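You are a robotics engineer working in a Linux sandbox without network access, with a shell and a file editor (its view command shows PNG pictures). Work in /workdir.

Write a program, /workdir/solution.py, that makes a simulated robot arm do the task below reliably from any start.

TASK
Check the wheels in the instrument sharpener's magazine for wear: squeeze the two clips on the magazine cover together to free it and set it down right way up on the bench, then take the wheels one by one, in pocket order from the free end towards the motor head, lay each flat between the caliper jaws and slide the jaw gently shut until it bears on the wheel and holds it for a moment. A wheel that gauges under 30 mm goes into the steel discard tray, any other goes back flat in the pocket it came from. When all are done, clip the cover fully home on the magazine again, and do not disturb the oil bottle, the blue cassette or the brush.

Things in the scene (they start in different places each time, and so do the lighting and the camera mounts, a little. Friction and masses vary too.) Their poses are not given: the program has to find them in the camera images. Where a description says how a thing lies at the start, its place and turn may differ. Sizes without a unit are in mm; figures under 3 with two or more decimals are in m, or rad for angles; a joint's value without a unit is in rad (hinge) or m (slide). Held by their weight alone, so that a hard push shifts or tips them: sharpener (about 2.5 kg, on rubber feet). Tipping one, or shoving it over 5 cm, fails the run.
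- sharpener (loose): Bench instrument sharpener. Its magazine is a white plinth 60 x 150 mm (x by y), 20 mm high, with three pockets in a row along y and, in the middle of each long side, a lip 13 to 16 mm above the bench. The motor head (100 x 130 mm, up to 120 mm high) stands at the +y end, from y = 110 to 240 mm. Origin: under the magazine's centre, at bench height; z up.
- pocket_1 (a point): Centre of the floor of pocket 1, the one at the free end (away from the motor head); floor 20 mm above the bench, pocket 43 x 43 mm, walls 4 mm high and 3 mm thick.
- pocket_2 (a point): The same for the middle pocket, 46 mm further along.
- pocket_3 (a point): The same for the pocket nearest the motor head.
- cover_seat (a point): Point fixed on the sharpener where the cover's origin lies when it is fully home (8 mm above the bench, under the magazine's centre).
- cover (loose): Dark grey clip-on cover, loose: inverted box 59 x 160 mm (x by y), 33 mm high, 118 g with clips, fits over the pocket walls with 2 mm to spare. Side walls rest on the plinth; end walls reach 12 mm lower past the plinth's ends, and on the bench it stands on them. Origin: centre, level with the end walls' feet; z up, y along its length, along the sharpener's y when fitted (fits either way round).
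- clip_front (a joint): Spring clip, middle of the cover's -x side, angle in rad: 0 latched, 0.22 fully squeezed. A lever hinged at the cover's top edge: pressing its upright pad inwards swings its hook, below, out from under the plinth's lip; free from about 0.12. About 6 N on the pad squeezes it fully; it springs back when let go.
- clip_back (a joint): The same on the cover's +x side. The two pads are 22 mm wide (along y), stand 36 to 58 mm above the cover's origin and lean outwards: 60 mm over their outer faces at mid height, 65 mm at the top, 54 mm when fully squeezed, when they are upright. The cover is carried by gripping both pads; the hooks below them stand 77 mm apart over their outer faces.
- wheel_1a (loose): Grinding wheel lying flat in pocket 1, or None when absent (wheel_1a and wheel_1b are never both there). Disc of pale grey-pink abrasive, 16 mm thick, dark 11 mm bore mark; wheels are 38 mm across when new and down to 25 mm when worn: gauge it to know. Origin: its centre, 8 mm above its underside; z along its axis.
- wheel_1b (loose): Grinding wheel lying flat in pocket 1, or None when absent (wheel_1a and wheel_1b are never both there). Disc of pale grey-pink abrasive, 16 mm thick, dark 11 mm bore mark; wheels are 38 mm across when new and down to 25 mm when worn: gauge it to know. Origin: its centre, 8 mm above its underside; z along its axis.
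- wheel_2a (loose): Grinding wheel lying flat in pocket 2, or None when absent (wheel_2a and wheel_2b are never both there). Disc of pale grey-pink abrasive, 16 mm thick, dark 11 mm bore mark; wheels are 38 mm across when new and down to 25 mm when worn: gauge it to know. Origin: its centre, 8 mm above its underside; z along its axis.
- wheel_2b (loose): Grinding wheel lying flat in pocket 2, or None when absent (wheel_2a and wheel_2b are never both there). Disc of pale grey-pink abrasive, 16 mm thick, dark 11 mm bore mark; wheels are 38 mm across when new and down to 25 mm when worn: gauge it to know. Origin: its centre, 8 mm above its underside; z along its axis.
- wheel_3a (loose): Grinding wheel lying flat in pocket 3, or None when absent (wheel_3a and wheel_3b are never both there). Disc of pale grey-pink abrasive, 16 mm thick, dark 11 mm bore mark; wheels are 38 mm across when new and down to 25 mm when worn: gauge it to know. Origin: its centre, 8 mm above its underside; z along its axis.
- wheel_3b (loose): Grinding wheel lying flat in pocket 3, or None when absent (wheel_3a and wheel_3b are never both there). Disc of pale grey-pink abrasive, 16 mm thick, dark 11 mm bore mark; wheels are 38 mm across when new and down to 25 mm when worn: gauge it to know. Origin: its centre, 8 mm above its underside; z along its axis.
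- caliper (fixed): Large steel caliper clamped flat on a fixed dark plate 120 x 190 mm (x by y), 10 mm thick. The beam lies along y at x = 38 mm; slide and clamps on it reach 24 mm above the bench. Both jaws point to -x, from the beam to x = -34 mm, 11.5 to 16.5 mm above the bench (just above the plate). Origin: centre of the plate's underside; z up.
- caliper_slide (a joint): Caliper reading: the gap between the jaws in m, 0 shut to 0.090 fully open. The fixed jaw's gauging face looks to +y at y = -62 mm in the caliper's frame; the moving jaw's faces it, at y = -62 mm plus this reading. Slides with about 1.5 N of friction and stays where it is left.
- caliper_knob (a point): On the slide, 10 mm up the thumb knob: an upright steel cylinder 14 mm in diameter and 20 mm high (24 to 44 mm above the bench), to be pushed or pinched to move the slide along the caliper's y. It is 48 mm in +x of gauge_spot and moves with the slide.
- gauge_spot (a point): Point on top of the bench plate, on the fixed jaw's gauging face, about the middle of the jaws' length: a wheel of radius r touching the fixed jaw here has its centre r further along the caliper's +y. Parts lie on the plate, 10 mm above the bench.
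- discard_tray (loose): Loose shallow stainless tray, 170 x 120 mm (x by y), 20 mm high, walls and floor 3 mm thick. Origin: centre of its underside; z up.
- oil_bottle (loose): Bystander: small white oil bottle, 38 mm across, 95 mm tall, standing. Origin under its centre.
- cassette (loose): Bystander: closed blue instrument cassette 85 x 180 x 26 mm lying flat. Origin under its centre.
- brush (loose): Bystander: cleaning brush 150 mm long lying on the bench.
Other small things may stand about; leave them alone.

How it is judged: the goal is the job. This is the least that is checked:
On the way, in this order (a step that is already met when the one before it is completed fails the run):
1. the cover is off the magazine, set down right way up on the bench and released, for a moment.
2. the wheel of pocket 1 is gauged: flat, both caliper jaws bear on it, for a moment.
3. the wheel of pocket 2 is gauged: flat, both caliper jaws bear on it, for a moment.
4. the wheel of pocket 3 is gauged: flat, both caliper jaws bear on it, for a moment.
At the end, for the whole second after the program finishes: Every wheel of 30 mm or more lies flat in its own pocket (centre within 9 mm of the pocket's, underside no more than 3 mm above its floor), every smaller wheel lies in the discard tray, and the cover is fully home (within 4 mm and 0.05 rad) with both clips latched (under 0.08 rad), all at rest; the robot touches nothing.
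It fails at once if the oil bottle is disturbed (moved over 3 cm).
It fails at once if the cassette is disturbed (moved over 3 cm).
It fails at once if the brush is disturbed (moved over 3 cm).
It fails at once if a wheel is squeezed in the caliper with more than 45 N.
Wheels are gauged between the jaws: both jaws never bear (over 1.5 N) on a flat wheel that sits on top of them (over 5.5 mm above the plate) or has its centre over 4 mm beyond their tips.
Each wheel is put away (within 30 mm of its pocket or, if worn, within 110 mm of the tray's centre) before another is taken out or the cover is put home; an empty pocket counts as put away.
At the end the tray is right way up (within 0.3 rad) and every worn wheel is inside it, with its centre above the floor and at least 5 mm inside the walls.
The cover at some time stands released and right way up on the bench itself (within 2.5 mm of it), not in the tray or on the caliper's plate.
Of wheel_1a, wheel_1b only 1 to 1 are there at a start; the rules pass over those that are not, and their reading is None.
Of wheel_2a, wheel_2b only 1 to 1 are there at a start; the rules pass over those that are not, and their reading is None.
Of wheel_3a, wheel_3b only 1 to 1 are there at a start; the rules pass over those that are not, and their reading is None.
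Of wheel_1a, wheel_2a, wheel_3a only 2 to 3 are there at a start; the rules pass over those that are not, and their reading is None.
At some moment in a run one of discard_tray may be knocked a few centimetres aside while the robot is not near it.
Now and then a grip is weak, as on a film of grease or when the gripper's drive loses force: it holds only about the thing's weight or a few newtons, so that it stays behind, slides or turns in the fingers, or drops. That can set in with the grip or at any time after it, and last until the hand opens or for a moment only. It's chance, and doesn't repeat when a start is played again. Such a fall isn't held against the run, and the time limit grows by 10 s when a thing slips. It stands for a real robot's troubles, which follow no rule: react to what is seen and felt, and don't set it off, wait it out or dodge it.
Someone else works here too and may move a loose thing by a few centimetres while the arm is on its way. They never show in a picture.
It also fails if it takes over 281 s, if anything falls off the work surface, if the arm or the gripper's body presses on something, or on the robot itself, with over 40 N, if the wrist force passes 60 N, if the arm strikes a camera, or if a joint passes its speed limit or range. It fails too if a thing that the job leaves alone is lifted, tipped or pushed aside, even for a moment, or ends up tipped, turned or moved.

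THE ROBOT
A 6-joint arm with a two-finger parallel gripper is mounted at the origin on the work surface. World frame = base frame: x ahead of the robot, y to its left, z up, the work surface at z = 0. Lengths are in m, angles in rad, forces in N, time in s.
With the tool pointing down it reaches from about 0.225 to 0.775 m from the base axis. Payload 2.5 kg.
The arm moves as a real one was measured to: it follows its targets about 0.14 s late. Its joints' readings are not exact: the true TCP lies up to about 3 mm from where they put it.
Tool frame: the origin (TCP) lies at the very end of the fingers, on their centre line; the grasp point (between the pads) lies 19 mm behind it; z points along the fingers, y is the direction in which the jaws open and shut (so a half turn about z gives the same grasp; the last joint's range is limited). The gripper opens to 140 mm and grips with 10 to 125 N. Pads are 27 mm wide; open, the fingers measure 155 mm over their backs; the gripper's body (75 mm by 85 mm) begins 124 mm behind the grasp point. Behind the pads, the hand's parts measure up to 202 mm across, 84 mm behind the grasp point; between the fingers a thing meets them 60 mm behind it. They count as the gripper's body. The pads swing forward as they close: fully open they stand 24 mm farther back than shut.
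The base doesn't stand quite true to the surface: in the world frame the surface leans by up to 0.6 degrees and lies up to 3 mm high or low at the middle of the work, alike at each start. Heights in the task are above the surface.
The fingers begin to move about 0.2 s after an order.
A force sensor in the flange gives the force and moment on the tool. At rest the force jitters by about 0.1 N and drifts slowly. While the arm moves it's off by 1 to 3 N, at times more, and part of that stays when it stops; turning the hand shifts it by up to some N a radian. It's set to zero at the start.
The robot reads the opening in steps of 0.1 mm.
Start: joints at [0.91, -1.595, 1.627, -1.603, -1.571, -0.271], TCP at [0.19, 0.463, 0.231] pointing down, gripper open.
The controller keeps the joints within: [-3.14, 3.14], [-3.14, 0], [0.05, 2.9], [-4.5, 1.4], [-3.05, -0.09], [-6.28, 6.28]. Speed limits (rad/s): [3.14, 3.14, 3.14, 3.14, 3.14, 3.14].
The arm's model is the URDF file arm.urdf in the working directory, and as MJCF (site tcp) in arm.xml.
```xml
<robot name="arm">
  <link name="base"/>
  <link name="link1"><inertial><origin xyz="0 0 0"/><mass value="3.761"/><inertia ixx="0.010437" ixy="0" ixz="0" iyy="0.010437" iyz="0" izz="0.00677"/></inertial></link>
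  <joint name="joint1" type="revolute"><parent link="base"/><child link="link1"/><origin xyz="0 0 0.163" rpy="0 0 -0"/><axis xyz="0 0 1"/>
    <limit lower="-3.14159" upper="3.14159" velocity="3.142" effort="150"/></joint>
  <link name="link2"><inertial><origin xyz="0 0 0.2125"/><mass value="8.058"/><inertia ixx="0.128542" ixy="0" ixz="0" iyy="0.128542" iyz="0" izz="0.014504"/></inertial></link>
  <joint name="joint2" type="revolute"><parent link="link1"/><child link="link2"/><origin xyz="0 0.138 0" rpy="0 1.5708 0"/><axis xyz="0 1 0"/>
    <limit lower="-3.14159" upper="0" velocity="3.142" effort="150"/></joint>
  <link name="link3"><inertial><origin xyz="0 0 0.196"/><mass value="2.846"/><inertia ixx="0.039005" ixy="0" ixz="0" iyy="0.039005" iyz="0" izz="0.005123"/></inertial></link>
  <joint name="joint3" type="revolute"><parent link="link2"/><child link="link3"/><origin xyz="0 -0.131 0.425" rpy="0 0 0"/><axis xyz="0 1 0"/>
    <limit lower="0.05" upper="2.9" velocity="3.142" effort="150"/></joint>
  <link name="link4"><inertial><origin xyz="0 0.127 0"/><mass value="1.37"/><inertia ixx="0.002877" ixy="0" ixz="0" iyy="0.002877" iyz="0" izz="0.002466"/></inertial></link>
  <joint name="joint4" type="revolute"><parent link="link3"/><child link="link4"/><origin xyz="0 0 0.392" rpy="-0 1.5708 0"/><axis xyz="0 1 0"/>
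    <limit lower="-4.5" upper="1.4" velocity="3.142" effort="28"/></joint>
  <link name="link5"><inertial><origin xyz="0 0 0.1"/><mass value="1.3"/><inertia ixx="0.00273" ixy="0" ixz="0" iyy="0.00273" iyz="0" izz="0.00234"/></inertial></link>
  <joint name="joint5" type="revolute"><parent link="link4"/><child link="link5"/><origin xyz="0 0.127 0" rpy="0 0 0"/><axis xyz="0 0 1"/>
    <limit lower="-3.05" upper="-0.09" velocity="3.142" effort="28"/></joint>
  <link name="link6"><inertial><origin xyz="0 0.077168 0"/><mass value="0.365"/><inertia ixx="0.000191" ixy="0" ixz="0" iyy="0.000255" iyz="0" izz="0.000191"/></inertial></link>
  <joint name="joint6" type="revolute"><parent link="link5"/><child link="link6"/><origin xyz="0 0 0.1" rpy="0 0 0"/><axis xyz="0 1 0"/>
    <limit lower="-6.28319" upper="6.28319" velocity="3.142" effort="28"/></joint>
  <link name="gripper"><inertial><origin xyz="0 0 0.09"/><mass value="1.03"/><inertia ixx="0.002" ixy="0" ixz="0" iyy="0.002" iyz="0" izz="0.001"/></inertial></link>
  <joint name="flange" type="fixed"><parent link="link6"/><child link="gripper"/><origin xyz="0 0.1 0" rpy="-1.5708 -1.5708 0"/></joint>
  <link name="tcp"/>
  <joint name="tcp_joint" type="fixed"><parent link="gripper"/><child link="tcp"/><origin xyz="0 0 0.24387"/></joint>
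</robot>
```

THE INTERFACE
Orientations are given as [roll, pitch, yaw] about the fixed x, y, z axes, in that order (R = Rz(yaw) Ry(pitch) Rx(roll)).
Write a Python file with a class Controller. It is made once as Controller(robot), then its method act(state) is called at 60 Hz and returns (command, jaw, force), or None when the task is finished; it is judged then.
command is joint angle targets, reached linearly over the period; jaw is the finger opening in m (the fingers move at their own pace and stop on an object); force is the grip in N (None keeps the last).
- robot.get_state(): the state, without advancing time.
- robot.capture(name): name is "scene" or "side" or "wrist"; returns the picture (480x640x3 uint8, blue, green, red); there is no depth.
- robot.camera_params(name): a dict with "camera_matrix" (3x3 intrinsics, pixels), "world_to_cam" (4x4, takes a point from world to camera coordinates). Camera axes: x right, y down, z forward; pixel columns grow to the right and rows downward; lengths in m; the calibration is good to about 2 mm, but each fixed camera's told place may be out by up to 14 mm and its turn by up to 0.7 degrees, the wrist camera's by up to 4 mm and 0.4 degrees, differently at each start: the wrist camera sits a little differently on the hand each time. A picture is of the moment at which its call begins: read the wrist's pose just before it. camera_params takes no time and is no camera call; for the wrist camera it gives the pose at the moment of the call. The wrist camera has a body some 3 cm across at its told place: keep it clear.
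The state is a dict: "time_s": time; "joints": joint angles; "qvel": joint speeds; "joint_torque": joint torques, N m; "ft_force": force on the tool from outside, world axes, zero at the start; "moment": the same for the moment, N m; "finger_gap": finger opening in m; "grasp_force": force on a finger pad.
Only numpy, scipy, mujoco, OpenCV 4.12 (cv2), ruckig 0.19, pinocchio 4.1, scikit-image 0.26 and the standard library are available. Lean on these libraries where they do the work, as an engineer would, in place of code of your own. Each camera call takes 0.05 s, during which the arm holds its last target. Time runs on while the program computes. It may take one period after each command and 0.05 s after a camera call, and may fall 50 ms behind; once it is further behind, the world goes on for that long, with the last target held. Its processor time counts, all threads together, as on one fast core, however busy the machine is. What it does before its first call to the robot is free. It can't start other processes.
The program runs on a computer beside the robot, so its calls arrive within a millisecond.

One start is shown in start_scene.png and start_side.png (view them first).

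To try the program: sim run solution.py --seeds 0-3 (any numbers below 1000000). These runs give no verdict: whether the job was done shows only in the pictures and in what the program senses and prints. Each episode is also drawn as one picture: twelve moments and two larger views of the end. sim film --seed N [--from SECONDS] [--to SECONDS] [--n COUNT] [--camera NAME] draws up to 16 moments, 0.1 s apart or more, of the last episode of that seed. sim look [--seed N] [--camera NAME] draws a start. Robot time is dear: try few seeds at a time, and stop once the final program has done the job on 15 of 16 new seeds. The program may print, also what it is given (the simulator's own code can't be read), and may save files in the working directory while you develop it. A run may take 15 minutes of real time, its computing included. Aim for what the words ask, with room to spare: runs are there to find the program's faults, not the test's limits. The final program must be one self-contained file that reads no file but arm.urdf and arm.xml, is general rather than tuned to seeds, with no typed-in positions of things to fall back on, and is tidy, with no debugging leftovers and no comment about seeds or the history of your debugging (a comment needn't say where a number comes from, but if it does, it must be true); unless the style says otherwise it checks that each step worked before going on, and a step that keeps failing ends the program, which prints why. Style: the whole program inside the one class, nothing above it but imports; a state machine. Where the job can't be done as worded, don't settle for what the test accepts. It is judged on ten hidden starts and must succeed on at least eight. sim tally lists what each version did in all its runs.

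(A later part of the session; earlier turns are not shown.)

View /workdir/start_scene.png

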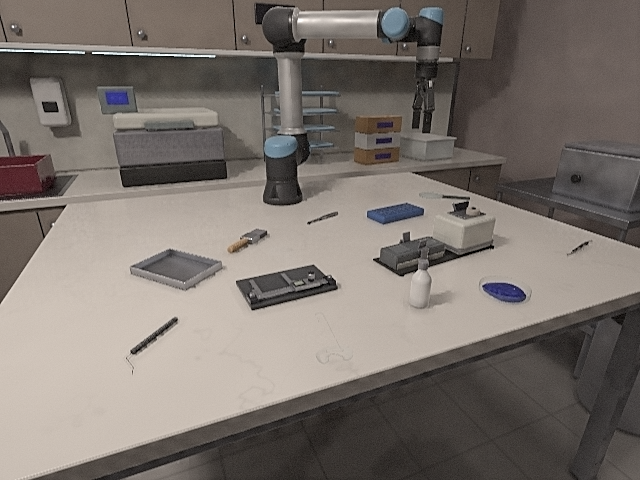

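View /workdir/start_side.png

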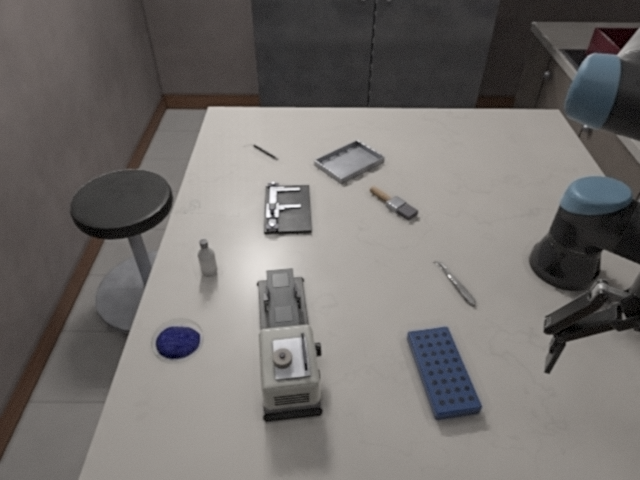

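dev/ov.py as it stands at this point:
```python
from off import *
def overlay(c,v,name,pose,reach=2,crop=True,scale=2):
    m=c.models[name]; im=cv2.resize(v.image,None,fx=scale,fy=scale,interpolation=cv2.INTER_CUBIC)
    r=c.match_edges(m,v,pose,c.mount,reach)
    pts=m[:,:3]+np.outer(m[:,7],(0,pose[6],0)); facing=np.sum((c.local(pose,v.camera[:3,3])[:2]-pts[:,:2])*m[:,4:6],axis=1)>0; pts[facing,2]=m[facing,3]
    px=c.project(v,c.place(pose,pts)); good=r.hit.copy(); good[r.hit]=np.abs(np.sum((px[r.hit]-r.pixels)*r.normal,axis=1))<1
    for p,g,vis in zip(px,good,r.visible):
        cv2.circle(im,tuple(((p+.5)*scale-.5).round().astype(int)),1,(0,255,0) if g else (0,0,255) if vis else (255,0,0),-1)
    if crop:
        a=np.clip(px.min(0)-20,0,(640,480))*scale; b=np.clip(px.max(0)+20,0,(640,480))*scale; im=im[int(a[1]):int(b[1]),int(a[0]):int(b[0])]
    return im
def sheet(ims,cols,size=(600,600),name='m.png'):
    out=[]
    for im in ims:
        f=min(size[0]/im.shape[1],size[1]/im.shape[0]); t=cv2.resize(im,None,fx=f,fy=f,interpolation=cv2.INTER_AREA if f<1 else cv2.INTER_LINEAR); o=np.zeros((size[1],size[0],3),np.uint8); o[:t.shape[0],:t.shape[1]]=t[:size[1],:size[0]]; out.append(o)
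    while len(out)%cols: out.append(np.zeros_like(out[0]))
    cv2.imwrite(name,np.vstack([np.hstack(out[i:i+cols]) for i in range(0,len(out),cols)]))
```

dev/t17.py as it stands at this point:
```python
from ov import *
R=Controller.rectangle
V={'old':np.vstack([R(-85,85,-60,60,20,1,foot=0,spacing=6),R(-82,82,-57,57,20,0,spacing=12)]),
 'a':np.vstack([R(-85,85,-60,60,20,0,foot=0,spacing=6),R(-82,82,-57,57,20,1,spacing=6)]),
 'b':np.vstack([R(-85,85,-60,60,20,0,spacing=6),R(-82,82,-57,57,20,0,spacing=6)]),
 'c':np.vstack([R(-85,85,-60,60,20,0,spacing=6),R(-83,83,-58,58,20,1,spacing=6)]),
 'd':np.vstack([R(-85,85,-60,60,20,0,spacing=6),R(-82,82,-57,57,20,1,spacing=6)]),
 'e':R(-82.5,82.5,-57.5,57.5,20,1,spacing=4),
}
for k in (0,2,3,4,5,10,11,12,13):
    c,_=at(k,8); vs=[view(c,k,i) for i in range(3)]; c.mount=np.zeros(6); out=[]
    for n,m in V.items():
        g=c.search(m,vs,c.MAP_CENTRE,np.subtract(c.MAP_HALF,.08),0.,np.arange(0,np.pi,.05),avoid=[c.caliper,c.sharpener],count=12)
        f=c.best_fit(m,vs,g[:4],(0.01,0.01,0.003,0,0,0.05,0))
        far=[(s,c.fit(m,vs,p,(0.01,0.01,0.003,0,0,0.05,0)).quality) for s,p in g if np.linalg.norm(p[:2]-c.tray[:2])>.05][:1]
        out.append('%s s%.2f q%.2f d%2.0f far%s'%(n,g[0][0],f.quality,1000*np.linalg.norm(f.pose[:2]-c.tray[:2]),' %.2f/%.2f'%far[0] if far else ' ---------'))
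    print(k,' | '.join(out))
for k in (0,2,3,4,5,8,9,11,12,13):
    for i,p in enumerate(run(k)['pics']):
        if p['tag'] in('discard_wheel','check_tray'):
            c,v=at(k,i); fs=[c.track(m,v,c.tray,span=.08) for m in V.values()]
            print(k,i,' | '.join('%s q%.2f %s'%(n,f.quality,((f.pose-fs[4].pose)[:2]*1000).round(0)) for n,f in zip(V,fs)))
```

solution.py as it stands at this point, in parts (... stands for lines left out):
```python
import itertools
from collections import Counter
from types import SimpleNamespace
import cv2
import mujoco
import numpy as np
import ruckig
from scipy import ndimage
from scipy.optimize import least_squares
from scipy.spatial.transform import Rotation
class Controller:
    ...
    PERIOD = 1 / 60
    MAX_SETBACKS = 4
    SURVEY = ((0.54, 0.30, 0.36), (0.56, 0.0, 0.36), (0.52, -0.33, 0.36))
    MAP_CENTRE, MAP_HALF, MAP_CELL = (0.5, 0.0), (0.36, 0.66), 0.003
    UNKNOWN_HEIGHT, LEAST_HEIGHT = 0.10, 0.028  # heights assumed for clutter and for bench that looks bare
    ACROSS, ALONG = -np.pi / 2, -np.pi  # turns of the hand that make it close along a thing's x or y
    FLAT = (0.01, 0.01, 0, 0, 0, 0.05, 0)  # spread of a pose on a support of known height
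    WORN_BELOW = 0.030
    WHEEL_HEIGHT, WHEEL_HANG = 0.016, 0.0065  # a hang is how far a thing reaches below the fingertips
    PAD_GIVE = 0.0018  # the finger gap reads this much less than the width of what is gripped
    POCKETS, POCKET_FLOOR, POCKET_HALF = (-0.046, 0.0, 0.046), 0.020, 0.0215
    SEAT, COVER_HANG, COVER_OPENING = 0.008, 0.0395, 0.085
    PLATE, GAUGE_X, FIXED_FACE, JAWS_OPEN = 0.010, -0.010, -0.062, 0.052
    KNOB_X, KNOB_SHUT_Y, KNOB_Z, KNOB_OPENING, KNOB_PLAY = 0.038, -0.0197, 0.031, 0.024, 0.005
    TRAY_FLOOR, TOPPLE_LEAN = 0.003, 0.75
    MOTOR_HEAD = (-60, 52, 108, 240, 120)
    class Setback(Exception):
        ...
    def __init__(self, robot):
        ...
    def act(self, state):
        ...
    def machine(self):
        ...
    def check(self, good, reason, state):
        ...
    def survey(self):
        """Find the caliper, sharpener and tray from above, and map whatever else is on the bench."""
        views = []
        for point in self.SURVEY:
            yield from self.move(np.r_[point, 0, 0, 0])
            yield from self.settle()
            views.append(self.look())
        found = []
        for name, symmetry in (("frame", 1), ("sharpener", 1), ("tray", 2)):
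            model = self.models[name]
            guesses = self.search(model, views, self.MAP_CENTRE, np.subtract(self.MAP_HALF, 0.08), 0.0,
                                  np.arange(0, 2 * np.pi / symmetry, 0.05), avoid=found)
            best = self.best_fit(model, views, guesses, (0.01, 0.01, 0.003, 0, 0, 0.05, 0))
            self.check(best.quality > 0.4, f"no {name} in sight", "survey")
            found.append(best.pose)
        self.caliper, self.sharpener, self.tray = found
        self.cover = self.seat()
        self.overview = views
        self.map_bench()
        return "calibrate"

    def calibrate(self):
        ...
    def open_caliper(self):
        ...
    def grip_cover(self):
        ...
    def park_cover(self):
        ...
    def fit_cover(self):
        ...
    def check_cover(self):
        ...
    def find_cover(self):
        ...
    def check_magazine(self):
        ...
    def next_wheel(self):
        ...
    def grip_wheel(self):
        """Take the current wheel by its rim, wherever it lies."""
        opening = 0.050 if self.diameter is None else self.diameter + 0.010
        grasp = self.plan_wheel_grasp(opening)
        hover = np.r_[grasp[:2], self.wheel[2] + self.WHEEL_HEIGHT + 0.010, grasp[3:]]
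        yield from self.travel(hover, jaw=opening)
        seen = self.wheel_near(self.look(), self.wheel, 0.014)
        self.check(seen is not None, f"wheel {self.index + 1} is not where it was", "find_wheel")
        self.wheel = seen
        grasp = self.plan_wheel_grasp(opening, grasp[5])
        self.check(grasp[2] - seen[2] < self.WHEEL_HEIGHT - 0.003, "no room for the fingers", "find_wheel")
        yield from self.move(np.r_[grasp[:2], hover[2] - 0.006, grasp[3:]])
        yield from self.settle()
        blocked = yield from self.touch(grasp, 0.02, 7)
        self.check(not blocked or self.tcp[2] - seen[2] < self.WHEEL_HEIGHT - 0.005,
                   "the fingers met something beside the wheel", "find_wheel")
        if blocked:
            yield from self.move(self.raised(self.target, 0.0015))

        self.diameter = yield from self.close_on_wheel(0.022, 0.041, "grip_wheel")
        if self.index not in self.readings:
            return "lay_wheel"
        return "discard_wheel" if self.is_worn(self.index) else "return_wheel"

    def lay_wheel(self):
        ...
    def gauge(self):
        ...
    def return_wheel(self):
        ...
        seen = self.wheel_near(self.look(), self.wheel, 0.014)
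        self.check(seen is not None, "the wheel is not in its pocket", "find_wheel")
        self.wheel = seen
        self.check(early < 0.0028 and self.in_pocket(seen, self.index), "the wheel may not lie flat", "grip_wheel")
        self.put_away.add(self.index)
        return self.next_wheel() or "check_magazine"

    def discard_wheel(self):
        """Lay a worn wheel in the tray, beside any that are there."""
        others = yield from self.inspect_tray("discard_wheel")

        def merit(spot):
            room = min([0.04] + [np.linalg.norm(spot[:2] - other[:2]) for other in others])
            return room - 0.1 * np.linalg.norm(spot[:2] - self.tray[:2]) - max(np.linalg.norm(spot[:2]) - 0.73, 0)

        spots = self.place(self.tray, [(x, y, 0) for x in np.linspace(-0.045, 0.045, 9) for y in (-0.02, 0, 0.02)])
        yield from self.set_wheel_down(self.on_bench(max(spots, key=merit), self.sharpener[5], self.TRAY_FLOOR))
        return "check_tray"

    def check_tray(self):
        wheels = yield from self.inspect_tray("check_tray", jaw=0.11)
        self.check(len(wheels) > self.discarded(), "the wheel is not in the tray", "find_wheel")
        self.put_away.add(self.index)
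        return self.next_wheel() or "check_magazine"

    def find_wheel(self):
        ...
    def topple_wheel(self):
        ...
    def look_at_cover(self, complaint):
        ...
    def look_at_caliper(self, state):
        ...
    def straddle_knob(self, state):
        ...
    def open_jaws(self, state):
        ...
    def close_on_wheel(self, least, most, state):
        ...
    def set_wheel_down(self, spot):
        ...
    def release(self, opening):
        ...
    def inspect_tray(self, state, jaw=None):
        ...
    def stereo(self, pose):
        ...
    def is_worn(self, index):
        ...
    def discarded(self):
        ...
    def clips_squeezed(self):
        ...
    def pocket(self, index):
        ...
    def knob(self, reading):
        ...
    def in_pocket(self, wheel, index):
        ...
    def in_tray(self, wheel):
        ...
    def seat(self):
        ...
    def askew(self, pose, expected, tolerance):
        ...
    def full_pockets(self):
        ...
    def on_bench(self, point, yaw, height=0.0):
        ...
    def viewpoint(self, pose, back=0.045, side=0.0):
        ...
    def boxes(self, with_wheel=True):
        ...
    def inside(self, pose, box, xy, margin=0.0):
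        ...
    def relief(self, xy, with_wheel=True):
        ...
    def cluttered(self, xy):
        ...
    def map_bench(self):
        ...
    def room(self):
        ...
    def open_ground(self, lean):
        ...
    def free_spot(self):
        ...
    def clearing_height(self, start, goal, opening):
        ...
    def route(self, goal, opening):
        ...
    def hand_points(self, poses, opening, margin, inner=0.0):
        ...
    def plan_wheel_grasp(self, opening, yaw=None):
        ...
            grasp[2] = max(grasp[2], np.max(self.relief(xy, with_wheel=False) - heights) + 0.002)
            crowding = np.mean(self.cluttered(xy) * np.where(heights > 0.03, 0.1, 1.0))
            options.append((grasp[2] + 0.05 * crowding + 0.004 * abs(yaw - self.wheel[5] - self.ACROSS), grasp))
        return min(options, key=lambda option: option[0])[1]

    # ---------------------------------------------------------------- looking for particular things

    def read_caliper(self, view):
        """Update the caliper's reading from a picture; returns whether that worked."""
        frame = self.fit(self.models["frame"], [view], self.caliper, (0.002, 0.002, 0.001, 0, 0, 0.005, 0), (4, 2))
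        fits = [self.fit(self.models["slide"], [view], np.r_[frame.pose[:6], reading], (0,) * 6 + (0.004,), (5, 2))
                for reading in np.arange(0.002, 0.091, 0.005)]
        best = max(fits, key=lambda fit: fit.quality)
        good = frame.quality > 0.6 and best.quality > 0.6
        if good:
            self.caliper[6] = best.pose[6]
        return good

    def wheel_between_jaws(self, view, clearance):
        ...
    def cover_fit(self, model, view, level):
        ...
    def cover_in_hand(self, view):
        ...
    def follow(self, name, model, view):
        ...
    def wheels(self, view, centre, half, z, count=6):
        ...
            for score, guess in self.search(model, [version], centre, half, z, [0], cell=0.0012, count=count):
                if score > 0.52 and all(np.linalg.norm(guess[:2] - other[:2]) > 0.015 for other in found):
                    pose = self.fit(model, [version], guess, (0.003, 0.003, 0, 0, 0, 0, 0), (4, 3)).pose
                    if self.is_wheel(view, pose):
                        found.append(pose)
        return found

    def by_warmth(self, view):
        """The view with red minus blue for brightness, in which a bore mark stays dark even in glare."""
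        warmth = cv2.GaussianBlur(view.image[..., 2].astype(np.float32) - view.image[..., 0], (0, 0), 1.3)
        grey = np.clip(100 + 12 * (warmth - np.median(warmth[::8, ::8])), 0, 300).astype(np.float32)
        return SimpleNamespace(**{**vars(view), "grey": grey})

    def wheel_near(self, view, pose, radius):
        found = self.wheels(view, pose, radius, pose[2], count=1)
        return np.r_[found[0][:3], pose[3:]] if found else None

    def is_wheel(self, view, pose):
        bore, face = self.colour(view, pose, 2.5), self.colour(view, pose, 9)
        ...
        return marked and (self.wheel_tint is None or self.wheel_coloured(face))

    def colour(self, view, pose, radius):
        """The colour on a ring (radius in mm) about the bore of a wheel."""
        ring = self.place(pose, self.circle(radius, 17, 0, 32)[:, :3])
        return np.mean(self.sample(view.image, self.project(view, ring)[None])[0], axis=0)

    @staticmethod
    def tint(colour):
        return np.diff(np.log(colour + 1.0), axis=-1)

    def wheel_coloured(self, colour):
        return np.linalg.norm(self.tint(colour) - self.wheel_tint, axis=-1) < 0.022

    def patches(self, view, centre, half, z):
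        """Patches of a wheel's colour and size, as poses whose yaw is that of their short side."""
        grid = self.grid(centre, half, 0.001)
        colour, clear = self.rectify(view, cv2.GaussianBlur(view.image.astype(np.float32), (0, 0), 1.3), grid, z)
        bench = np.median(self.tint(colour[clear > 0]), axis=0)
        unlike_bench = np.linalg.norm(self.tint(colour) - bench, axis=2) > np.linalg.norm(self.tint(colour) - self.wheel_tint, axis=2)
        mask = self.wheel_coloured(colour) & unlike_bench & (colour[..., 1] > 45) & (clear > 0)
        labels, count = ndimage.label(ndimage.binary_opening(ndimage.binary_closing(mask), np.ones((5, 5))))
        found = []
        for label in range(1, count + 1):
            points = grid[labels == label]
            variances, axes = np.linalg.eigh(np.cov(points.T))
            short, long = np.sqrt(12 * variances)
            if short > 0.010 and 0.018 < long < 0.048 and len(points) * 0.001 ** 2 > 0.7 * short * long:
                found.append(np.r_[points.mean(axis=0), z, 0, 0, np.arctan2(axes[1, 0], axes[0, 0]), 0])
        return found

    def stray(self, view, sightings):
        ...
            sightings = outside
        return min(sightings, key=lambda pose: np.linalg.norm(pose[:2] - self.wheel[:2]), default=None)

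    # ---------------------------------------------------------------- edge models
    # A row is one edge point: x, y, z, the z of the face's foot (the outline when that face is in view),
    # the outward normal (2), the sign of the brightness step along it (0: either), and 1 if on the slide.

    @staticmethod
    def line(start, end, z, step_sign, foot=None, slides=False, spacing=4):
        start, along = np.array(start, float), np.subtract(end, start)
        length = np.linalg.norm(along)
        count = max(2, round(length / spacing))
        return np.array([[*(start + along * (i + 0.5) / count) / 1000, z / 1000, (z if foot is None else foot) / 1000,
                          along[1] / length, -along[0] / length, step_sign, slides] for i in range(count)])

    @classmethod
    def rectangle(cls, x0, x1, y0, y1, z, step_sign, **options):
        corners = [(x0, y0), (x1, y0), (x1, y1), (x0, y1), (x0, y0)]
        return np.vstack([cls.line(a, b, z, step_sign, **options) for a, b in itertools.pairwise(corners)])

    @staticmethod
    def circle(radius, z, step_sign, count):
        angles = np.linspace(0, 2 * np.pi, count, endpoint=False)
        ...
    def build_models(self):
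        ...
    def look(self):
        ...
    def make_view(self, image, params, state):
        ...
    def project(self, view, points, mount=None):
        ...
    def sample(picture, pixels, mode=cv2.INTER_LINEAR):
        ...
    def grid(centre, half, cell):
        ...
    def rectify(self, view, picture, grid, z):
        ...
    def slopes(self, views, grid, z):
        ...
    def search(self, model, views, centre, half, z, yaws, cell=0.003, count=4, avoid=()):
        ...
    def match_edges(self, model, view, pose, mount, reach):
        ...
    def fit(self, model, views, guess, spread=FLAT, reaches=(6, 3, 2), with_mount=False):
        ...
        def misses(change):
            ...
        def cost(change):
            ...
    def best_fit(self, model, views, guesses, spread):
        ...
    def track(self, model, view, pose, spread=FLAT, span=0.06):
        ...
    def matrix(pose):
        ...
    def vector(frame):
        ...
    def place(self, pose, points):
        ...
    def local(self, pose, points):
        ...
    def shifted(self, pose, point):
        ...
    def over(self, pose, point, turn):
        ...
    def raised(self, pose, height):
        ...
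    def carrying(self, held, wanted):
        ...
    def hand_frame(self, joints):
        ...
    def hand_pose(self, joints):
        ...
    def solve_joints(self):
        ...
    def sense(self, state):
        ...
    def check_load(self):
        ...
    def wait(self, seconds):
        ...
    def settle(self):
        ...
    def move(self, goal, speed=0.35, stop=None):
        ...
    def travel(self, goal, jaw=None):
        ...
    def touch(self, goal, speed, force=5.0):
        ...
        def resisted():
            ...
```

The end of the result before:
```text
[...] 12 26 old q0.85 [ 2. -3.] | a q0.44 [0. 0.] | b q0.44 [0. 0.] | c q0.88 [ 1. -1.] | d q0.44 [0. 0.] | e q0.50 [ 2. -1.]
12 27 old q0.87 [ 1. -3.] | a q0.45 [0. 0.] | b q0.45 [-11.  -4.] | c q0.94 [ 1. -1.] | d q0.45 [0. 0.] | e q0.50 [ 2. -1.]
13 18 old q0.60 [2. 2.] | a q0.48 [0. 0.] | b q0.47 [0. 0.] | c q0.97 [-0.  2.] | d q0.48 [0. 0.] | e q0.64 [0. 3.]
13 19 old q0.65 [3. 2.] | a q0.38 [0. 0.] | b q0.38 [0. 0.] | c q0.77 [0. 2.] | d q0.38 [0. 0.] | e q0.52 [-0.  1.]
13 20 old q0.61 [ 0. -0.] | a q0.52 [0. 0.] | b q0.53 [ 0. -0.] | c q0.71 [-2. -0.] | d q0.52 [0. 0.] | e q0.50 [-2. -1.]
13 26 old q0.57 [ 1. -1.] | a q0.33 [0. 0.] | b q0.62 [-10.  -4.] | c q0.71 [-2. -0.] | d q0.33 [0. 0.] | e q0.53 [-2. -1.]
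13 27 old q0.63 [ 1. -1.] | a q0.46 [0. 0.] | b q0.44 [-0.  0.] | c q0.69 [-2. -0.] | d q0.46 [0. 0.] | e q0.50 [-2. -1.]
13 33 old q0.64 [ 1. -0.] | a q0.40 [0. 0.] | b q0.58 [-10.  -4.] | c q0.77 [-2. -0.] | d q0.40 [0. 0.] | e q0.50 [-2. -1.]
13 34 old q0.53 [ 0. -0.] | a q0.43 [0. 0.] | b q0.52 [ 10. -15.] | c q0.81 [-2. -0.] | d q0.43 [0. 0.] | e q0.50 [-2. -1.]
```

```bash
cd /workdir && cat > dev/t18.py <<'E'
from ov import *
R=Controller.rectangle
V={'old':np.vstack([R(-85,85,-60,60,20,1,foot=0,spacing=6),R(-82,82,-57,57,20,0,spacing=12)]),
 'c':np.vstack([R(-85,85,-60,60,20,0,spacing=6),R(-83,83,-58,58,20,1,spacing=6)]),
 'f':np.vstack([R(-85,85,-60,60,20,0,foot=0,spacing=12),R(-83,83,-58,58,20,1,spacing=6)]),
 'e':R(-83,83,-58,58,20,1,spacing=4),
}
def sides(c,m,vs,pose):
    G=np.zeros(4);N=np.zeros(4); q=(np.round(np.arctan2(m[:,5],m[:,4])/(np.pi/2))%4).astype(int)
    for v in vs:
        r=c.match_edges(m,v,pose,c.mount,2); px=c.project(v,c.place(pose,r.points)); g=r.hit.copy(); g[r.hit]=np.abs(np.sum((px-r.pixels)*r.normal,axis=1))<1
        G+=np.bincount(q[g],minlength=4); N+=np.bincount(q[r.visible],minlength=4)
    return G/np.maximum(N,1)
for k in (0,2,3,4,10,11,12,13):
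    c,_=at(k,8); vs=[view(c,k,i) for i in range(3)]; c.mount=np.zeros(6)
    for n,m in V.items():
        g=c.search(m,vs,c.MAP_CENTRE,np.subtract(c.MAP_HALF,.08),0.,np.arange(0,np.pi,.05),avoid=[c.caliper,c.sharpener],count=14)
        out=[]
        for near in (True,False):
            fs=[(s,c.fit(m,vs,p,(0.01,0.01,0.003,0,0,0.05,0))) for s,p in g if (np.linalg.norm(p[:2]-c.tray[:2])<.05)==near][:3]
            if fs:
                s,f=max(fs,key=lambda e:e[0]*e[1].quality); out.append('s%.2f q%.2f %s %s col %s'%(s,f.quality,sides(c,m,vs,f.pose).round(2),f.pose[:2].round(2),max((c.colour(v,f.pose,25).round() for v in vs),key=sum)))
        print(k,'%3s'%n,' | '.join(out))
E
python3 dev/t18.py
```

```text
0 old s0.50 q0.66 [0.83 0.62 0.33 1.  ] [ 0.46 -0.45] col [126. 124. 121.] | s0.37 q0.36 [0.54 0.05 0.26 0.49] [0.37 0.34] col [161. 149. 143.]
0   c s0.40 q0.45 [0.57 0.62 0.9  0.35] [ 0.45 -0.46] col [124. 122. 119.] | s0.38 q0.39 [0.24 0.   0.55 0.62] [0.37 0.32] col [160. 147. 142.]
0   f s0.47 q0.86 [0.81 0.67 0.97 1.  ] [ 0.46 -0.45] col [126. 124. 121.] | s0.39 q0.43 [0.5  0.   0.48 0.63] [0.37 0.34] col [161. 149. 144.]
0   e s0.41 q0.94 [0.9 1.  1.  1. ] [ 0.46 -0.45] col [126. 124. 121.] | s0.38 q0.46 [0.71 0.02 0.41 0.67] [0.37 0.34] col [162. 150. 144.]
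2 old s0.41 q0.66 [0.75 0.6  0.63 0.86] [ 0.54 -0.33] col [114. 112. 110.] | s0.40 q0.45 [0.58 0.14 0.23 0.76] [0.34 0.3 ] col [82. 59. 49.]
2   c s0.53 q0.59 [0.58 0.71 0.62 1.  ] [ 0.54 -0.35] col [117. 115. 113.] | s0.44 q0.38 [0.43 0.88 0.33 0.51] [0.35 0.3 ] col [80. 58. 48.]
2   f s0.52 q0.74 [0.8  0.83 0.71 1.  ] [ 0.54 -0.35] col [117. 115. 113.] | s0.42 q0.35 [0.55 0.21 0.34 0.46] [0.34 0.3 ] col [79. 57. 47.]
2   e s0.53 q0.94 [1.   1.   0.87 0.93] [ 0.54 -0.35] col [117. 115. 113.] | s0.43 q0.40 [0.37 0.52 0.72 0.33] [0.35 0.28] col [83. 60. 50.]
3 old s0.60 q0.62 [1.   0.75 0.67 0.36] [ 0.44 -0.4 ] col [89. 86. 87.] | s0.39 q0.39 [0.49 0.   0.2  0.71] [0.33 0.29] col [79. 57. 47.]
3   c s0.61 q0.63 [0.48 0.55 0.92 0.96] [ 0.43 -0.4 ] col [90. 87. 88.] | s0.44 q0.46 [0.44 0.39 0.44 0.6 ] [0.34 0.29] col [78. 57. 47.]
3   f s0.62 q0.87 [1.   0.82 0.9  0.98] [ 0.43 -0.4 ] col [90. 87. 88.] | s0.40 q0.46 [0.51 0.   0.38 0.72] [0.33 0.29] col [79. 57. 48.]
3   e s0.63 q1.00 [1.   0.99 1.   1.  ] [ 0.43 -0.4 ] col [90. 87. 88.] | s0.46 q0.61 [0.72 0.02 0.62 0.93] [0.35 0.29] col [78. 57. 47.]
4 old s0.58 q0.73 [0.92 0.47 0.37 0.98] [ 0.47 -0.46] col [115. 108. 108.] | s0.35 q0.46 [0.47 0.43 0.5  0.72] [0.38 0.29] col [91. 75. 67.]
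4   c s0.57 q0.53 [0.67 0.48 0.84 0.97] [ 0.46 -0.47] col [115. 108. 108.] | s0.36 q0.48 [0.5  0.18 0.59 0.61] [0.37 0.29] col [94. 78. 70.]
4   f s0.55 q0.45 [1.   0.61 0.32 0.22] [ 0.47 -0.46] col [115. 108. 108.] | s0.36 q0.56 [0.54 0.43 0.59 0.61] [0.38 0.29] col [93. 76. 68.]
4   e s0.50 q0.95 [1.   0.93 0.86 1.  ] [ 0.46 -0.47] col [115. 108. 108.] | s0.45 q0.64 [0.81 0.98 0.62 0.46] [0.39 0.29] col [95. 78. 70.]
10 old s0.39 q0.58 [0.7  0.56 0.48 0.86] [ 0.6  -0.26] col [143. 137. 139.] | s0.38 q0.37 [0.56 0.36 0.15 0.54] [0.39 0.31] col [90. 77. 72.]
10   c s0.44 q0.69 [0.79 0.51 0.87 0.9 ] [ 0.61 -0.26] col [143. 138. 140.] | s0.43 q0.40 [0.36 0.39 0.43 0.49] [0.4 0.3] col [87. 74. 69.]
10   f s0.44 q0.74 [0.83 0.67 0.81 0.87] [ 0.61 -0.26] col [143. 137. 139.] | s0.45 q0.43 [0.32 0.52 0.55 0.5 ] [0.4 0.3] col [87. 74. 68.]
10   e s0.43 q1.00 [1. 1. 1. 1.] [ 0.61 -0.26] col [143. 137. 139.] | s0.47 q0.63 [0.54 0.79 0.75 0.68] [0.4 0.3] col [87. 74. 69.]
11 old s0.42 q0.73 [0.82 0.61 0.97 0.83] [ 0.49 -0.4 ] col [151. 146. 141.] | s0.52 q0.30 [0.48 0.33 0.21 0.29] [0.33 0.32] col [76. 56. 46.]
11   c s0.53 q0.57 [0.74 0.5  0.67 0.62] [ 0.49 -0.4 ] col [153. 147. 143.] | s0.54 q0.52 [0.47 0.5  0.68 0.56] [0.33 0.3 ] col [76. 57. 47.]
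11   f s0.48 q0.59 [0.83 0.69 0.66 0.54] [ 0.49 -0.41] col [153. 147. 143.] | s0.56 q0.50 [0.47 0.67 0.52 0.43] [0.33 0.3 ] col [75. 56. 46.]
11   e s0.38 q0.73 [1.   0.88 1.   0.62] [ 0.49 -0.4 ] col [153. 147. 143.] | s0.58 q0.53 [0.28 1.   0.8  0.73] [0.33 0.3 ] col [76. 56. 46.]
12 old s0.54 q0.52 [0.43 0.37 0.67 1.  ] [ 0.5  -0.39] col [91. 91. 87.] | s0.49 q0.42 [0.64 0.57 0.24 0.35] [0.36 0.34] col [83. 65. 56.]
12   c s0.55 q0.61 [0.59 0.96 0.69 0.51] [ 0.5  -0.39] col [91. 91. 88.] | s0.50 q0.42 [0.47 0.59 0.35 0.61] [0.36 0.34] col [80. 62. 54.]
12   f s0.58 q0.61 [0.57 0.98 0.69 1.  ] [ 0.5  -0.39] col [91. 91. 88.] | s0.51 q0.56 [0.34 0.71 0.86 0.64] [0.36 0.32] col [80. 62. 54.]
12   e s0.62 q0.64 [0.48 0.98 0.97 1.  ] [ 0.5  -0.39] col [91. 91. 88.] | s0.51 q0.68 [0.84 0.9  0.45 0.94] [0.36 0.34] col [80. 62. 54.]
13 old s0.50 q0.55 [0.83 0.73 0.7  0.33] [ 0.49 -0.48] col [123. 122. 118.] | s0.34 q0.26 [0.27 0.1  0.38 0.37] [0.39 0.29] col [145. 133. 128.]
13   c s0.48 q0.53 [0.79 0.48 0.51 0.54] [ 0.51 -0.49] col [125. 123. 119.] | s0.35 q0.35 [0.25 0.   0.42 0.52] [0.39 0.29] col [143. 132. 126.]
13   f s0.47 q0.84 [1.   0.71 0.66 1.  ] [ 0.49 -0.47] col [124. 122. 118.] | s0.36 q0.34 [0.24 0.14 0.48 0.56] [0.39 0.29] col [142. 131. 126.]
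13   e s0.46 q0.95 [1.   0.91 1.   1.  ] [ 0.49 -0.47] col [124. 122. 118.] | s0.38 q0.38 [0.75 0.   0.36 0.57] [0.39 0.31] col [147. 136. 130.]
```

```bash
cd /workdir && cat > dev/t19.py <<'E'
from ov import *
R=Controller.rectangle
m=R(-42.5,42.5,-90,90,26,1,foot=0,spacing=6)
for k in (0,2,3,4,10,11,12,13):
    c,_=at(k,8); vs=[view(c,k,i) for i in range(3)]; c.mount=np.zeros(6)
    for n,us in (('grey',vs),('warm',[c.by_warmth(v) for v in vs])):
        t=time.time(); g=c.search(m,us,c.MAP_CENTRE,np.subtract(c.MAP_HALF,.08),0.,np.arange(0,np.pi,.05),avoid=[c.caliper,c.sharpener],count=60); t=time.time()-t
        far=[(round(float(s),2),p[:2].round(2)) for s,p in g if np.linalg.norm(p[:2]-g[0][1][:2])>.09][:1]
        print(k,n,'%.2f'%g[0][0],g[0][1][:2],'q%.2f'%c.fit(m,us,g[0][1],(0.01,0.01,0.003,0,0,0.05,0)).quality,far,'%.2fs'%t)
E
python3 dev/t19.py
```

```text
0 grey 0.46 [0.386 0.324] q0.59 [(0.45, array([ 0.45, -0.46]))] 0.27s
0 warm 0.67 [0.38  0.333] q0.58 [(0.48, array([ 0.47, -0.44]))] 0.21s
2 grey 0.55 [0.344 0.288] q0.62 [(0.39, array([ 0.55, -0.33]))] 0.18s
2 warm 0.67 [0.344 0.294] q0.59 [(0.48, array([ 0.55, -0.36]))] 0.18s
3 grey 0.64 [0.35  0.285] q0.62 [(0.49, array([ 0.44, -0.42]))] 0.30s
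3 warm 0.62 [0.35  0.285] q0.81 [(0.22, array([ 0.77, -0.57]))] 0.29s
4 grey 0.48 [0.389 0.285] q0.34 [(0.41, array([ 0.45, -0.45]))] 0.29s
4 warm 0.68 [0.383 0.282] q0.68 [(0.57, array([ 0.48, -0.46]))] 0.31s
10 grey 0.63 [0.401 0.306] q0.69 [(0.42, array([ 0.59, -0.26]))] 0.33s
10 warm 0.77 [0.398 0.306] q0.65 [(0.34, array([ 0.62, -0.25]))] 0.33s
11 grey 0.63 [0.335 0.306] q0.61 [(0.45, array([ 0.51, -0.38]))] 0.32s
11 warm 0.68 [0.332 0.306] q0.96 [(0.52, array([ 0.47, -0.41]))] 0.30s
12 grey 0.63 [0.35 0.33] q0.66 [(0.47, array([ 0.51, -0.37]))] 0.31s
12 warm 0.66 [0.362 0.33 ] q0.64 [(0.33, array([ 0.49, -0.4 ]))] 0.29s
13 grey 0.58 [0.404 0.306] q0.71 [(0.44, array([ 0.48, -0.46]))] 0.30s
13 warm 0.78 [0.401 0.306] q0.48 [(0.55, array([ 0.5 , -0.48]))] 0.29s
```

```bash
cd /workdir && python3 - <<'E'
s=open('solution.py').read()
s=s.replace('''                                  np.arange(0, 2 * np.pi / symmetry, 0.05), avoid=found)
''','''                                  np.arange(0, 2 * np.pi / symmetry, 0.05), avoid=found + [cassette])
''').replace('''        found = []
        for name, symmetry in''','''        found, cassette = [], self.cassette(views)
        for name, symmetry in''').replace('''    def read_caliper(self, view):''','''    def cassette(self, views):
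        """The bluest patch of the cassette's width. Its outline could otherwise pass for the tray's."""
        grid, most = self.grid(self.MAP_CENTRE, self.MAP_HALF, self.MAP_CELL), 0
        for view in views:
            blue, clear = self.rectify(view, -self.warmth(view), grid, 0.026)
            most = np.maximum(most, np.clip(blue, 0, 25) * clear)
        most = ndimage.uniform_filter(most, round(0.085 / self.MAP_CELL))
        return grid[np.unravel_index(most.argmax(), most.shape)]

    def read_caliper(self, view):''')
old=s[s.index('    def by_warmth'):s.index('    def wheel_near')]
s=s.replace(old,'''    @staticmethod
    def warmth(view):
        """Red minus blue, against what is usual in the picture."""
        warmth = cv2.GaussianBlur(view.image[..., 2].astype(np.float32) - view.image[..., 0], (0, 0), 1.3)
        return warmth - np.median(warmth[::8, ::8])

    def by_warmth(self, view):
        """The view with warmth for brightness, in which a bore mark stays dark even in glare."""
        return SimpleNamespace(**{**vars(view), "grey": np.clip(100 + 12 * self.warmth(view), 0, 300)})

''')
open('solution.py','w').write(s)
E
cat > dev/t20.py <<'E'
from ov import *
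R=Controller.rectangle
V={'c':np.vstack([R(-85,85,-60,60,20,0,spacing=6),R(-83,83,-58,58,20,1,spacing=6)]),
 'f':np.vstack([R(-85,85,-60,60,20,0,foot=0,spacing=12),R(-83,83,-58,58,20,1,spacing=6)]),
 'e83':R(-83,83,-58,58,20,1,spacing=4),
 'e835':R(-83.5,83.5,-58.5,58.5,20,1,spacing=4),
 'g':np.vstack([R(-85,85,-60,60,20,0,foot=0,spacing=12),R(-83.4,83.4,-58.4,58.4,20,1,spacing=6)]),
}
for k in (0,2,3,4,10,11,12,13):
    c,_=at(k,8); vs=[view(c,k,i) for i in range(3)]; c.mount=np.zeros(6); out=[]; cas=c.cassette(vs); assert c.by_warmth(vs[0]).grey.dtype==np.float32
    for n,m in V.items():
        g=c.search(m,vs,c.MAP_CENTRE,np.subtract(c.MAP_HALF,.08),0.,np.arange(0,np.pi,.05),avoid=[c.caliper,c.sharpener,cas],count=40)
        f=c.best_fit(m,vs,g[:4],(0.01,0.01,0.003,0,0,0.05,0))
        far=[(s,c.fit(m,vs,p,(0.01,0.01,0.003,0,0,0.05,0)).quality,*p[:2]) for s,p in [e for e in g if np.linalg.norm(e[1][:2]-c.tray[:2])>.05][:1]]
        out.append('%s s%.2f q%.2f d%2.0f far%s'%(n,g[0][0],f.quality,1000*np.linalg.norm(f.pose[:2]-c.tray[:2]),' %.2f/%.2f %.1f %.1f'%far[0] if far else ' ---------'))
    print(k,cas,' | '.join(out))
for k in (0,4,5,11,12,13):
    for i,p in enumerate(run(k)['pics']):
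        if p['tag'] in('discard_wheel','check_tray'):
            c,v=at(k,i); fs=[c.track(m,v,c.tray,span=.08) for m in V.values()]
            print(k,i,' | '.join('%s q%.2f %s'%(n,f.quality,((f.pose-fs[0].pose)[:2]*1000).round(0)) for n,f in zip(V,fs)))
E
python3 dev/t20.py
```

```text
0 [0.383 0.3  ] c s0.49 q0.54 d 6 far 0.28/0.20 0.6 -0.3 | f s0.47 q0.86 d 1 far 0.28/0.36 0.6 0.2 | e83 s0.41 q0.94 d 1 far 0.27/0.48 0.6 0.2 | e835 s0.45 q0.73 d 2 far 0.28/0.46 0.6 0.2 | g s0.50 q0.76 d 1 far 0.29/0.39 0.6 0.2
2 [0.359 0.327] c s0.53 q0.59 d14 far 0.28/0.24 0.6 0.2 | f s0.52 q0.74 d14 far 0.28/0.28 0.6 0.2 | e83 s0.53 q0.94 d14 far 0.28/0.36 0.6 0.2 | e835 s0.52 q0.67 d14 far 0.28/0.39 0.6 0.2 | g s0.53 q0.66 d14 far 0.29/0.37 0.6 0.2
3 [0.347 0.324] c s0.61 q0.63 d 1 far 0.27/0.24 0.6 0.3 | f s0.62 q0.87 d 1 far 0.27/0.39 0.6 0.3 | e83 s0.63 q1.00 d 2 far 0.27/0.55 0.6 0.3 | e835 s0.63 q0.77 d 1 far 0.27/0.39 0.6 0.3 | g s0.62 q0.80 d 1 far 0.27/0.38 0.6 0.3
4 [0.398 0.318] c s0.57 q0.53 d 3 far 0.31/0.32 0.6 0.4 | f s0.55 q0.45 d 4 far 0.30/0.21 0.6 0.4 | e83 s0.50 q0.95 d 4 far 0.33/0.18 0.6 0.4 | e835 s0.55 q0.48 d 4 far 0.30/0.19 0.6 0.4 | g s0.57 q0.53 d 4 far 0.29/0.17 0.6 0.4
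10 [0.398 0.351] c s0.44 q0.69 d 4 far 0.26/0.27 0.6 0.2 | f s0.44 q0.74 d 4 far 0.25/0.15 0.6 0.2 | e83 s0.43 q1.00 d 4 far 0.26/0.22 0.4 0.2 | e835 s0.44 q0.77 d 4 far 0.25/0.26 0.5 -0.2 | g s0.45 q0.71 d 4 far 0.25/0.29 0.5 -0.2
11 [0.344 0.273] c s0.53 q0.57 d 4 far 0.34/0.33 0.6 0.3 | f s0.48 q0.59 d 4 far 0.34/0.32 0.6 0.3 | e83 s0.38 q0.73 d 4 far 0.35/0.36 0.6 0.3 | e835 s0.40 q0.72 d 5 far 0.36/0.43 0.6 0.3 | g s0.49 q0.58 d 5 far 0.35/0.28 0.6 0.3
12 [0.365 0.369] c s0.55 q0.61 d 1 far 0.26/0.25 0.6 0.3 | f s0.58 q0.61 d 1 far 0.26/0.12 0.4 0.3 | e83 s0.62 q0.64 d 1 far 0.27/0.24 0.7 0.2 | e835 s0.59 q0.61 d 2 far 0.26/0.20 0.4 0.3 | g s0.58 q0.47 d 1 far 0.25/0.15 0.4 0.3
13 [0.413 0.27 ] c s0.48 q0.53 d18 far 0.31/0.22 0.7 0.3 | f s0.47 q0.84 d 2 far 0.32/0.23 0.7 0.3 | e83 s0.46 q0.95 d 2 far 0.33/0.25 0.7 0.3 | e835 s0.46 q0.94 d 3 far 0.32/0.21 0.7 0.3 | g s0.48 q0.81 d 2 far 0.31/0.17 0.7 0.3
0 17 c q0.91 [0. 0.] | f q0.97 [ 0. -0.] | e83 q1.00 [ 0. -0.] | e835 q0.63 [-0. -0.] | g q0.69 [-0. -0.]
0 18 c q0.62 [0. 0.] | f q0.66 [0. 0.] | e83 q0.70 [-0.  0.] | e835 q0.94 [-0.  0.] | g q0.89 [-0.  0.]
0 19 c q0.65 [0. 0.] | f q0.64 [-0.  0.] | e83 q0.52 [-0.  0.] | e835 q0.97 [-0.  1.] | g q0.74 [-0.  0.]
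4 28 c q0.61 [0. 0.] | f q0.59 [ 0. -0.] | e83 q0.62 [-0. -0.] | e835 q0.85 [-0.  0.] | g q0.83 [-0.  0.]
4 29 c q0.71 [0. 0.] | f q0.50 [ 0. -2.] | e83 q0.50 [ 0. -2.] | e835 q1.00 [ 0. -1.] | g q0.83 [ 0. -1.]
5 36 c q0.93 [0. 0.] | f q0.76 [-0. -0.] | e83 q0.94 [-0. -0.] | e835 q0.60 [ 4. -7.] | g q0.83 [-0.  0.]
5 37 c q0.88 [0. 0.] | f q0.88 [ 0. -0.] | e83 q1.00 [ 0. -0.] | e835 q0.94 [-0.  0.] | g q0.95 [-0.  0.]
5 38 c q0.88 [0. 0.] | f q0.87 [ 0. -0.] | e83 q1.00 [ 0. -0.] | e835 q1.00 [-0.  0.] | g q0.95 [0. 0.]
11 18 c q0.82 [0. 0.] | f q0.82 [ 0. -0.] | e83 q0.78 [ 2. -2.] | e835 q0.71 [ 2. -2.] | g q0.85 [0. 0.]
11 19 c q0.88 [0. 0.] | f q0.86 [ 0. -0.] | e83 q0.90 [ 0. -0.] | e835 q0.71 [0. 0.] | g q0.86 [0. 0.]
11 20 c q0.84 [0. 0.] | f q0.89 [ 0. -0.] | e83 q1.00 [ 0. -0.] | e835 q0.93 [ 0. -0.] | g q0.87 [ 0. -0.]
11 26 c q0.82 [0. 0.] | f q0.86 [ 0. -0.] | e83 q0.90 [ 0. -0.] | e835 q0.75 [0. 0.] | g q0.88 [ 0. -0.]
11 27 c q0.92 [0. 0.] | f q0.91 [ 0. -0.] | e83 q1.00 [ 0. -0.] | e835 q0.93 [ 0. -0.] | g q0.89 [ 0. -0.]
12 25 c q0.86 [0. 0.] | f q0.90 [-0. -0.] | e83 q1.00 [-0. -0.] | e835 q0.50 [-0.  0.] | g q0.86 [0. 0.]
12 26 c q0.88 [0. 0.] | f q0.91 [-0. -0.] | e83 q1.00 [ 0. -0.] | e835 q0.63 [-0.  0.] | g q0.94 [0. 0.]
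12 27 c q0.94 [0. 0.] | f q0.95 [ 0. -0.] | e83 q1.00 [ 0. -0.] | e835 q0.64 [0. 0.] | g q0.93 [0. 0.]
13 18 c q0.97 [0. 0.] | f q0.96 [0. 0.] | e83 q0.98 [0. 0.] | e835 q0.66 [ 0. -0.] | g q0.99 [ 0. -0.]
13 19 c q0.77 [0. 0.] | f q0.90 [0. 0.] | e83 q0.97 [0. 0.] | e835 q0.86 [-0.  0.] | g q0.95 [0. 0.]
13 20 c q0.71 [0. 0.] | f q0.83 [0. 0.] | e83 q0.90 [0. 0.] | e835 q0.96 [0. 0.] | g q0.90 [0. 0.]
13 26 c q0.71 [0. 0.] | f q0.88 [0. 0.] | e83 q0.96 [0. 0.] | e835 q0.86 [-0.  0.] | g q0.88 [0. 0.]
13 27 c q0.69 [0. 0.] | f q0.84 [0. 0.] | e83 q0.91 [0. 0.] | e835 q0.95 [0. 0.] | g q0.95 [0. 0.]
13 33 c q0.77 [0. 0.] | f q0.83 [0. 0.] | e83 q0.93 [0. 0.] | e835 q0.84 [-0.  0.] | g q0.95 [0. 0.]
13 34 c q0.81 [0. 0.] | f q0.83 [ 0. -0.] | e83 q0.93 [0. 0.] | e835 q0.94 [0. 0.] | g q0.90 [0. 0.]
```

```bash
cd /workdir && grep -h -A5 -m1 'fit held' data/r12.txt | cut -c1-150;  grep -A7 'fit cover 0.28' data/r12.txt | cut -c1-150 | head -40; grep -E 'fit cover|pic|>>' data/r13.txt | grep -B2 -A10 'cover 0.76' | cut -c1-150 | head -20; tail -8 data/r13.txt | cut -c1-150
```

```text
31.1     fit held 0.75 [ 0.503   0.0985  0.0244 -0.0002  0.0055 -0.1205  0.    ] d [-0.1118 -0.5286  0.    ] 
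31.1     fit held 0.75 [ 0.503   0.0983  0.0249 -0.0017  0.0064 -0.1208  0.    ] d [-0.0159 -0.1882  0.4308] 
31.1     fit held 0.75 [ 0.5029  0.0983  0.0247 -0.0015  0.0081 -0.1207  0.    ] d [-0.0377 -0.1716  7.3023] 
31.1     fit held 0.75 [ 0.5031  0.0982  0.0249 -0.0021  0.0049 -0.1208  0.    ] d [-0.0061 -0.235  -6.4952] 
31.1     fit held 0.85 [ 0.503   0.1022  0.022  -0.0664  0.0064 -0.1102  0.    ] d [-0.0288  3.7215 -2.4015] 
31.1     fit held 0.75 [ 0.503   0.0983  0.0248 -0.0009  0.0069 -0.1209  0.    ] d [-0.0255 -0.1539  0.3863] 
35.0     fit cover 0.28 [ 0.5032  0.0941  0.0004 -0.0002  0.0055 -0.1322  0.    ] d [ 0.1715 -4.8832  0.    ] 
35.0     fit cover 0.74 [ 0.503   0.0932  0.0004 -0.0002  0.0055 -0.132   0.    ] d [0.0423 0.1977 0.    ] 
35.0     fit cover 0.39 [ 0.5145  0.0916  0.0004 -0.0002  0.0055 -0.1271  0.    ] d [-0.5425  0.638   0.    ] 
35.0     fit cover 0.28 [ 0.5012  0.0796  0.0004 -0.0002  0.0055 -0.132   0.    ] d [ 0.2006 -1.4034  0.    ] 
35.0     fit cover 0.11 [ 0.5048  0.1062  0.0004 -0.0002  0.0055 -0.1322  0.    ] d [-0.231   1.2273  0.    ] 
35.0     fit cover 0.85 [ 0.5029  0.0931 -0.0005 -0.0098  0.0081 -0.131   0.    ] d [-0.1644 -0.1117 -0.8735] 
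35.0     fit cover 0.81 [ 0.5029  0.0931 -0.0006 -0.009   0.0084 -0.1311  0.    ] d [-0.1355 -0.0903  6.0564] 
35.0     fit cover 0.85 [ 0.5029  0.0931 -0.0004 -0.0105  0.0079 -0.1311  0.    ] d [-0.1933 -0.134  -7.7939] 
35.0     fit cover 0.81 [ 0.5029  0.093  -0.0004 -0.0114  0.0061 -0.1309  0.    ] d [-0.1089 -0.1952 -0.7571] 
35.0     fit cover 0.48 [ 0.5034  0.0909  0.002   0.0397 -0.012  -0.1365  0.    ] d [ 0.4015 -2.3306  1.6305] 
35.0 >> check_magazine None
22.0 >> grip_cover None
24.5   pic 9
24.5     fit cover 0.76 [ 0.6686  0.1622  0.0063 -0.0016  0.0035  0.1228  0.    ] d [0.0686 0.3965 0.    ] 
24.5     fit cover 0.76 [ 0.6686  0.1622  0.0063 -0.0016  0.0035  0.1229  0.    ] d [ 0.0618 -1.5992  0.    ] 
24.5     fit cover 0.45 [ 0.6569  0.1608  0.0063 -0.0016  0.0035  0.1245  0.    ] d [ 2.3421 -1.0174  0.    ] 
24.5     fit cover 0.54 [ 0.68    0.1636  0.0063 -0.0016  0.0035  0.1234  0.    ] d [-0.5016 -2.2428  0.    ] 
24.5     fit cover 0.49 [ 0.6669  0.1762  0.0063 -0.0016  0.0035  0.1228  0.    ] d [0.3733 0.3494 0.    ] 
24.5     fit cover 0.91 [ 0.6688  0.1621  0.0076  0.0009 -0.0017  0.1226  0.    ] d [ 0.23   -0.1466  1.294 ] 
24.5     fit cover 0.91 [ 0.6688  0.1621  0.0076  0.0014 -0.0016  0.1226  0.    ] d [ 0.2469 -0.1157  8.2351] 
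24.5     fit cover 0.91 [ 0.6688  0.1621  0.0077  0.0003 -0.0019  0.1226  0.    ] d [ 0.2194 -0.1818 -5.6411] 
24.5     fit cover 0.90 [ 0.6688  0.1621  0.0077  0.0001 -0.0011  0.1225  0.    ] d [ 0.2167 -0.1801  1.3619] 
24.5     fit cover 0.61 [ 0.6694  0.16    0.0101  0.0542 -0.0073  0.1199  0.    ] d [ 0.7772 -2.2496  3.8023] 
28.6 >> park_cover None
31.0   pic 10
151.3   pic 38
151.3     fit cover 0.89 [ 0.669   0.1623  0.0063 -0.0016  0.0035  0.1237  0.    ] d [0.2046 0.3259 0.    ] 
151.3     fit cover 0.81 [ 0.6693  0.1621  0.0077 -0.0023 -0.0025  0.1237  0.    ] d [ 0.2497 -0.1639  1.3334] 
151.3     fit cover 0.85 [ 0.6693  0.1622  0.0074  0.0003 -0.0025  0.1236  0.    ] d [ 0.2686 -0.0675  8.0878] 
151.3     fit cover 0.80 [ 0.6693  0.1621  0.0078 -0.004  -0.0028  0.1237  0.    ] d [ 0.2486 -0.2396 -5.4935] 
151.3     fit cover 0.80 [ 0.6693  0.1621  0.0078 -0.0039 -0.003   0.1238  0.    ] d [ 0.2758 -0.2003  1.4382] 
151.3     fit cover 0.56 [ 0.6698  0.1601  0.0098  0.0552 -0.0074  0.12    0.    ] d [ 0.8151 -2.194   3.4893] 
151.3     fit base 1.00 [ 0.6688  0.1618 -0.0017 -0.0016  0.0035  0.124   0.    ] d [ 0.0387 -0.1628  0.    ]
```

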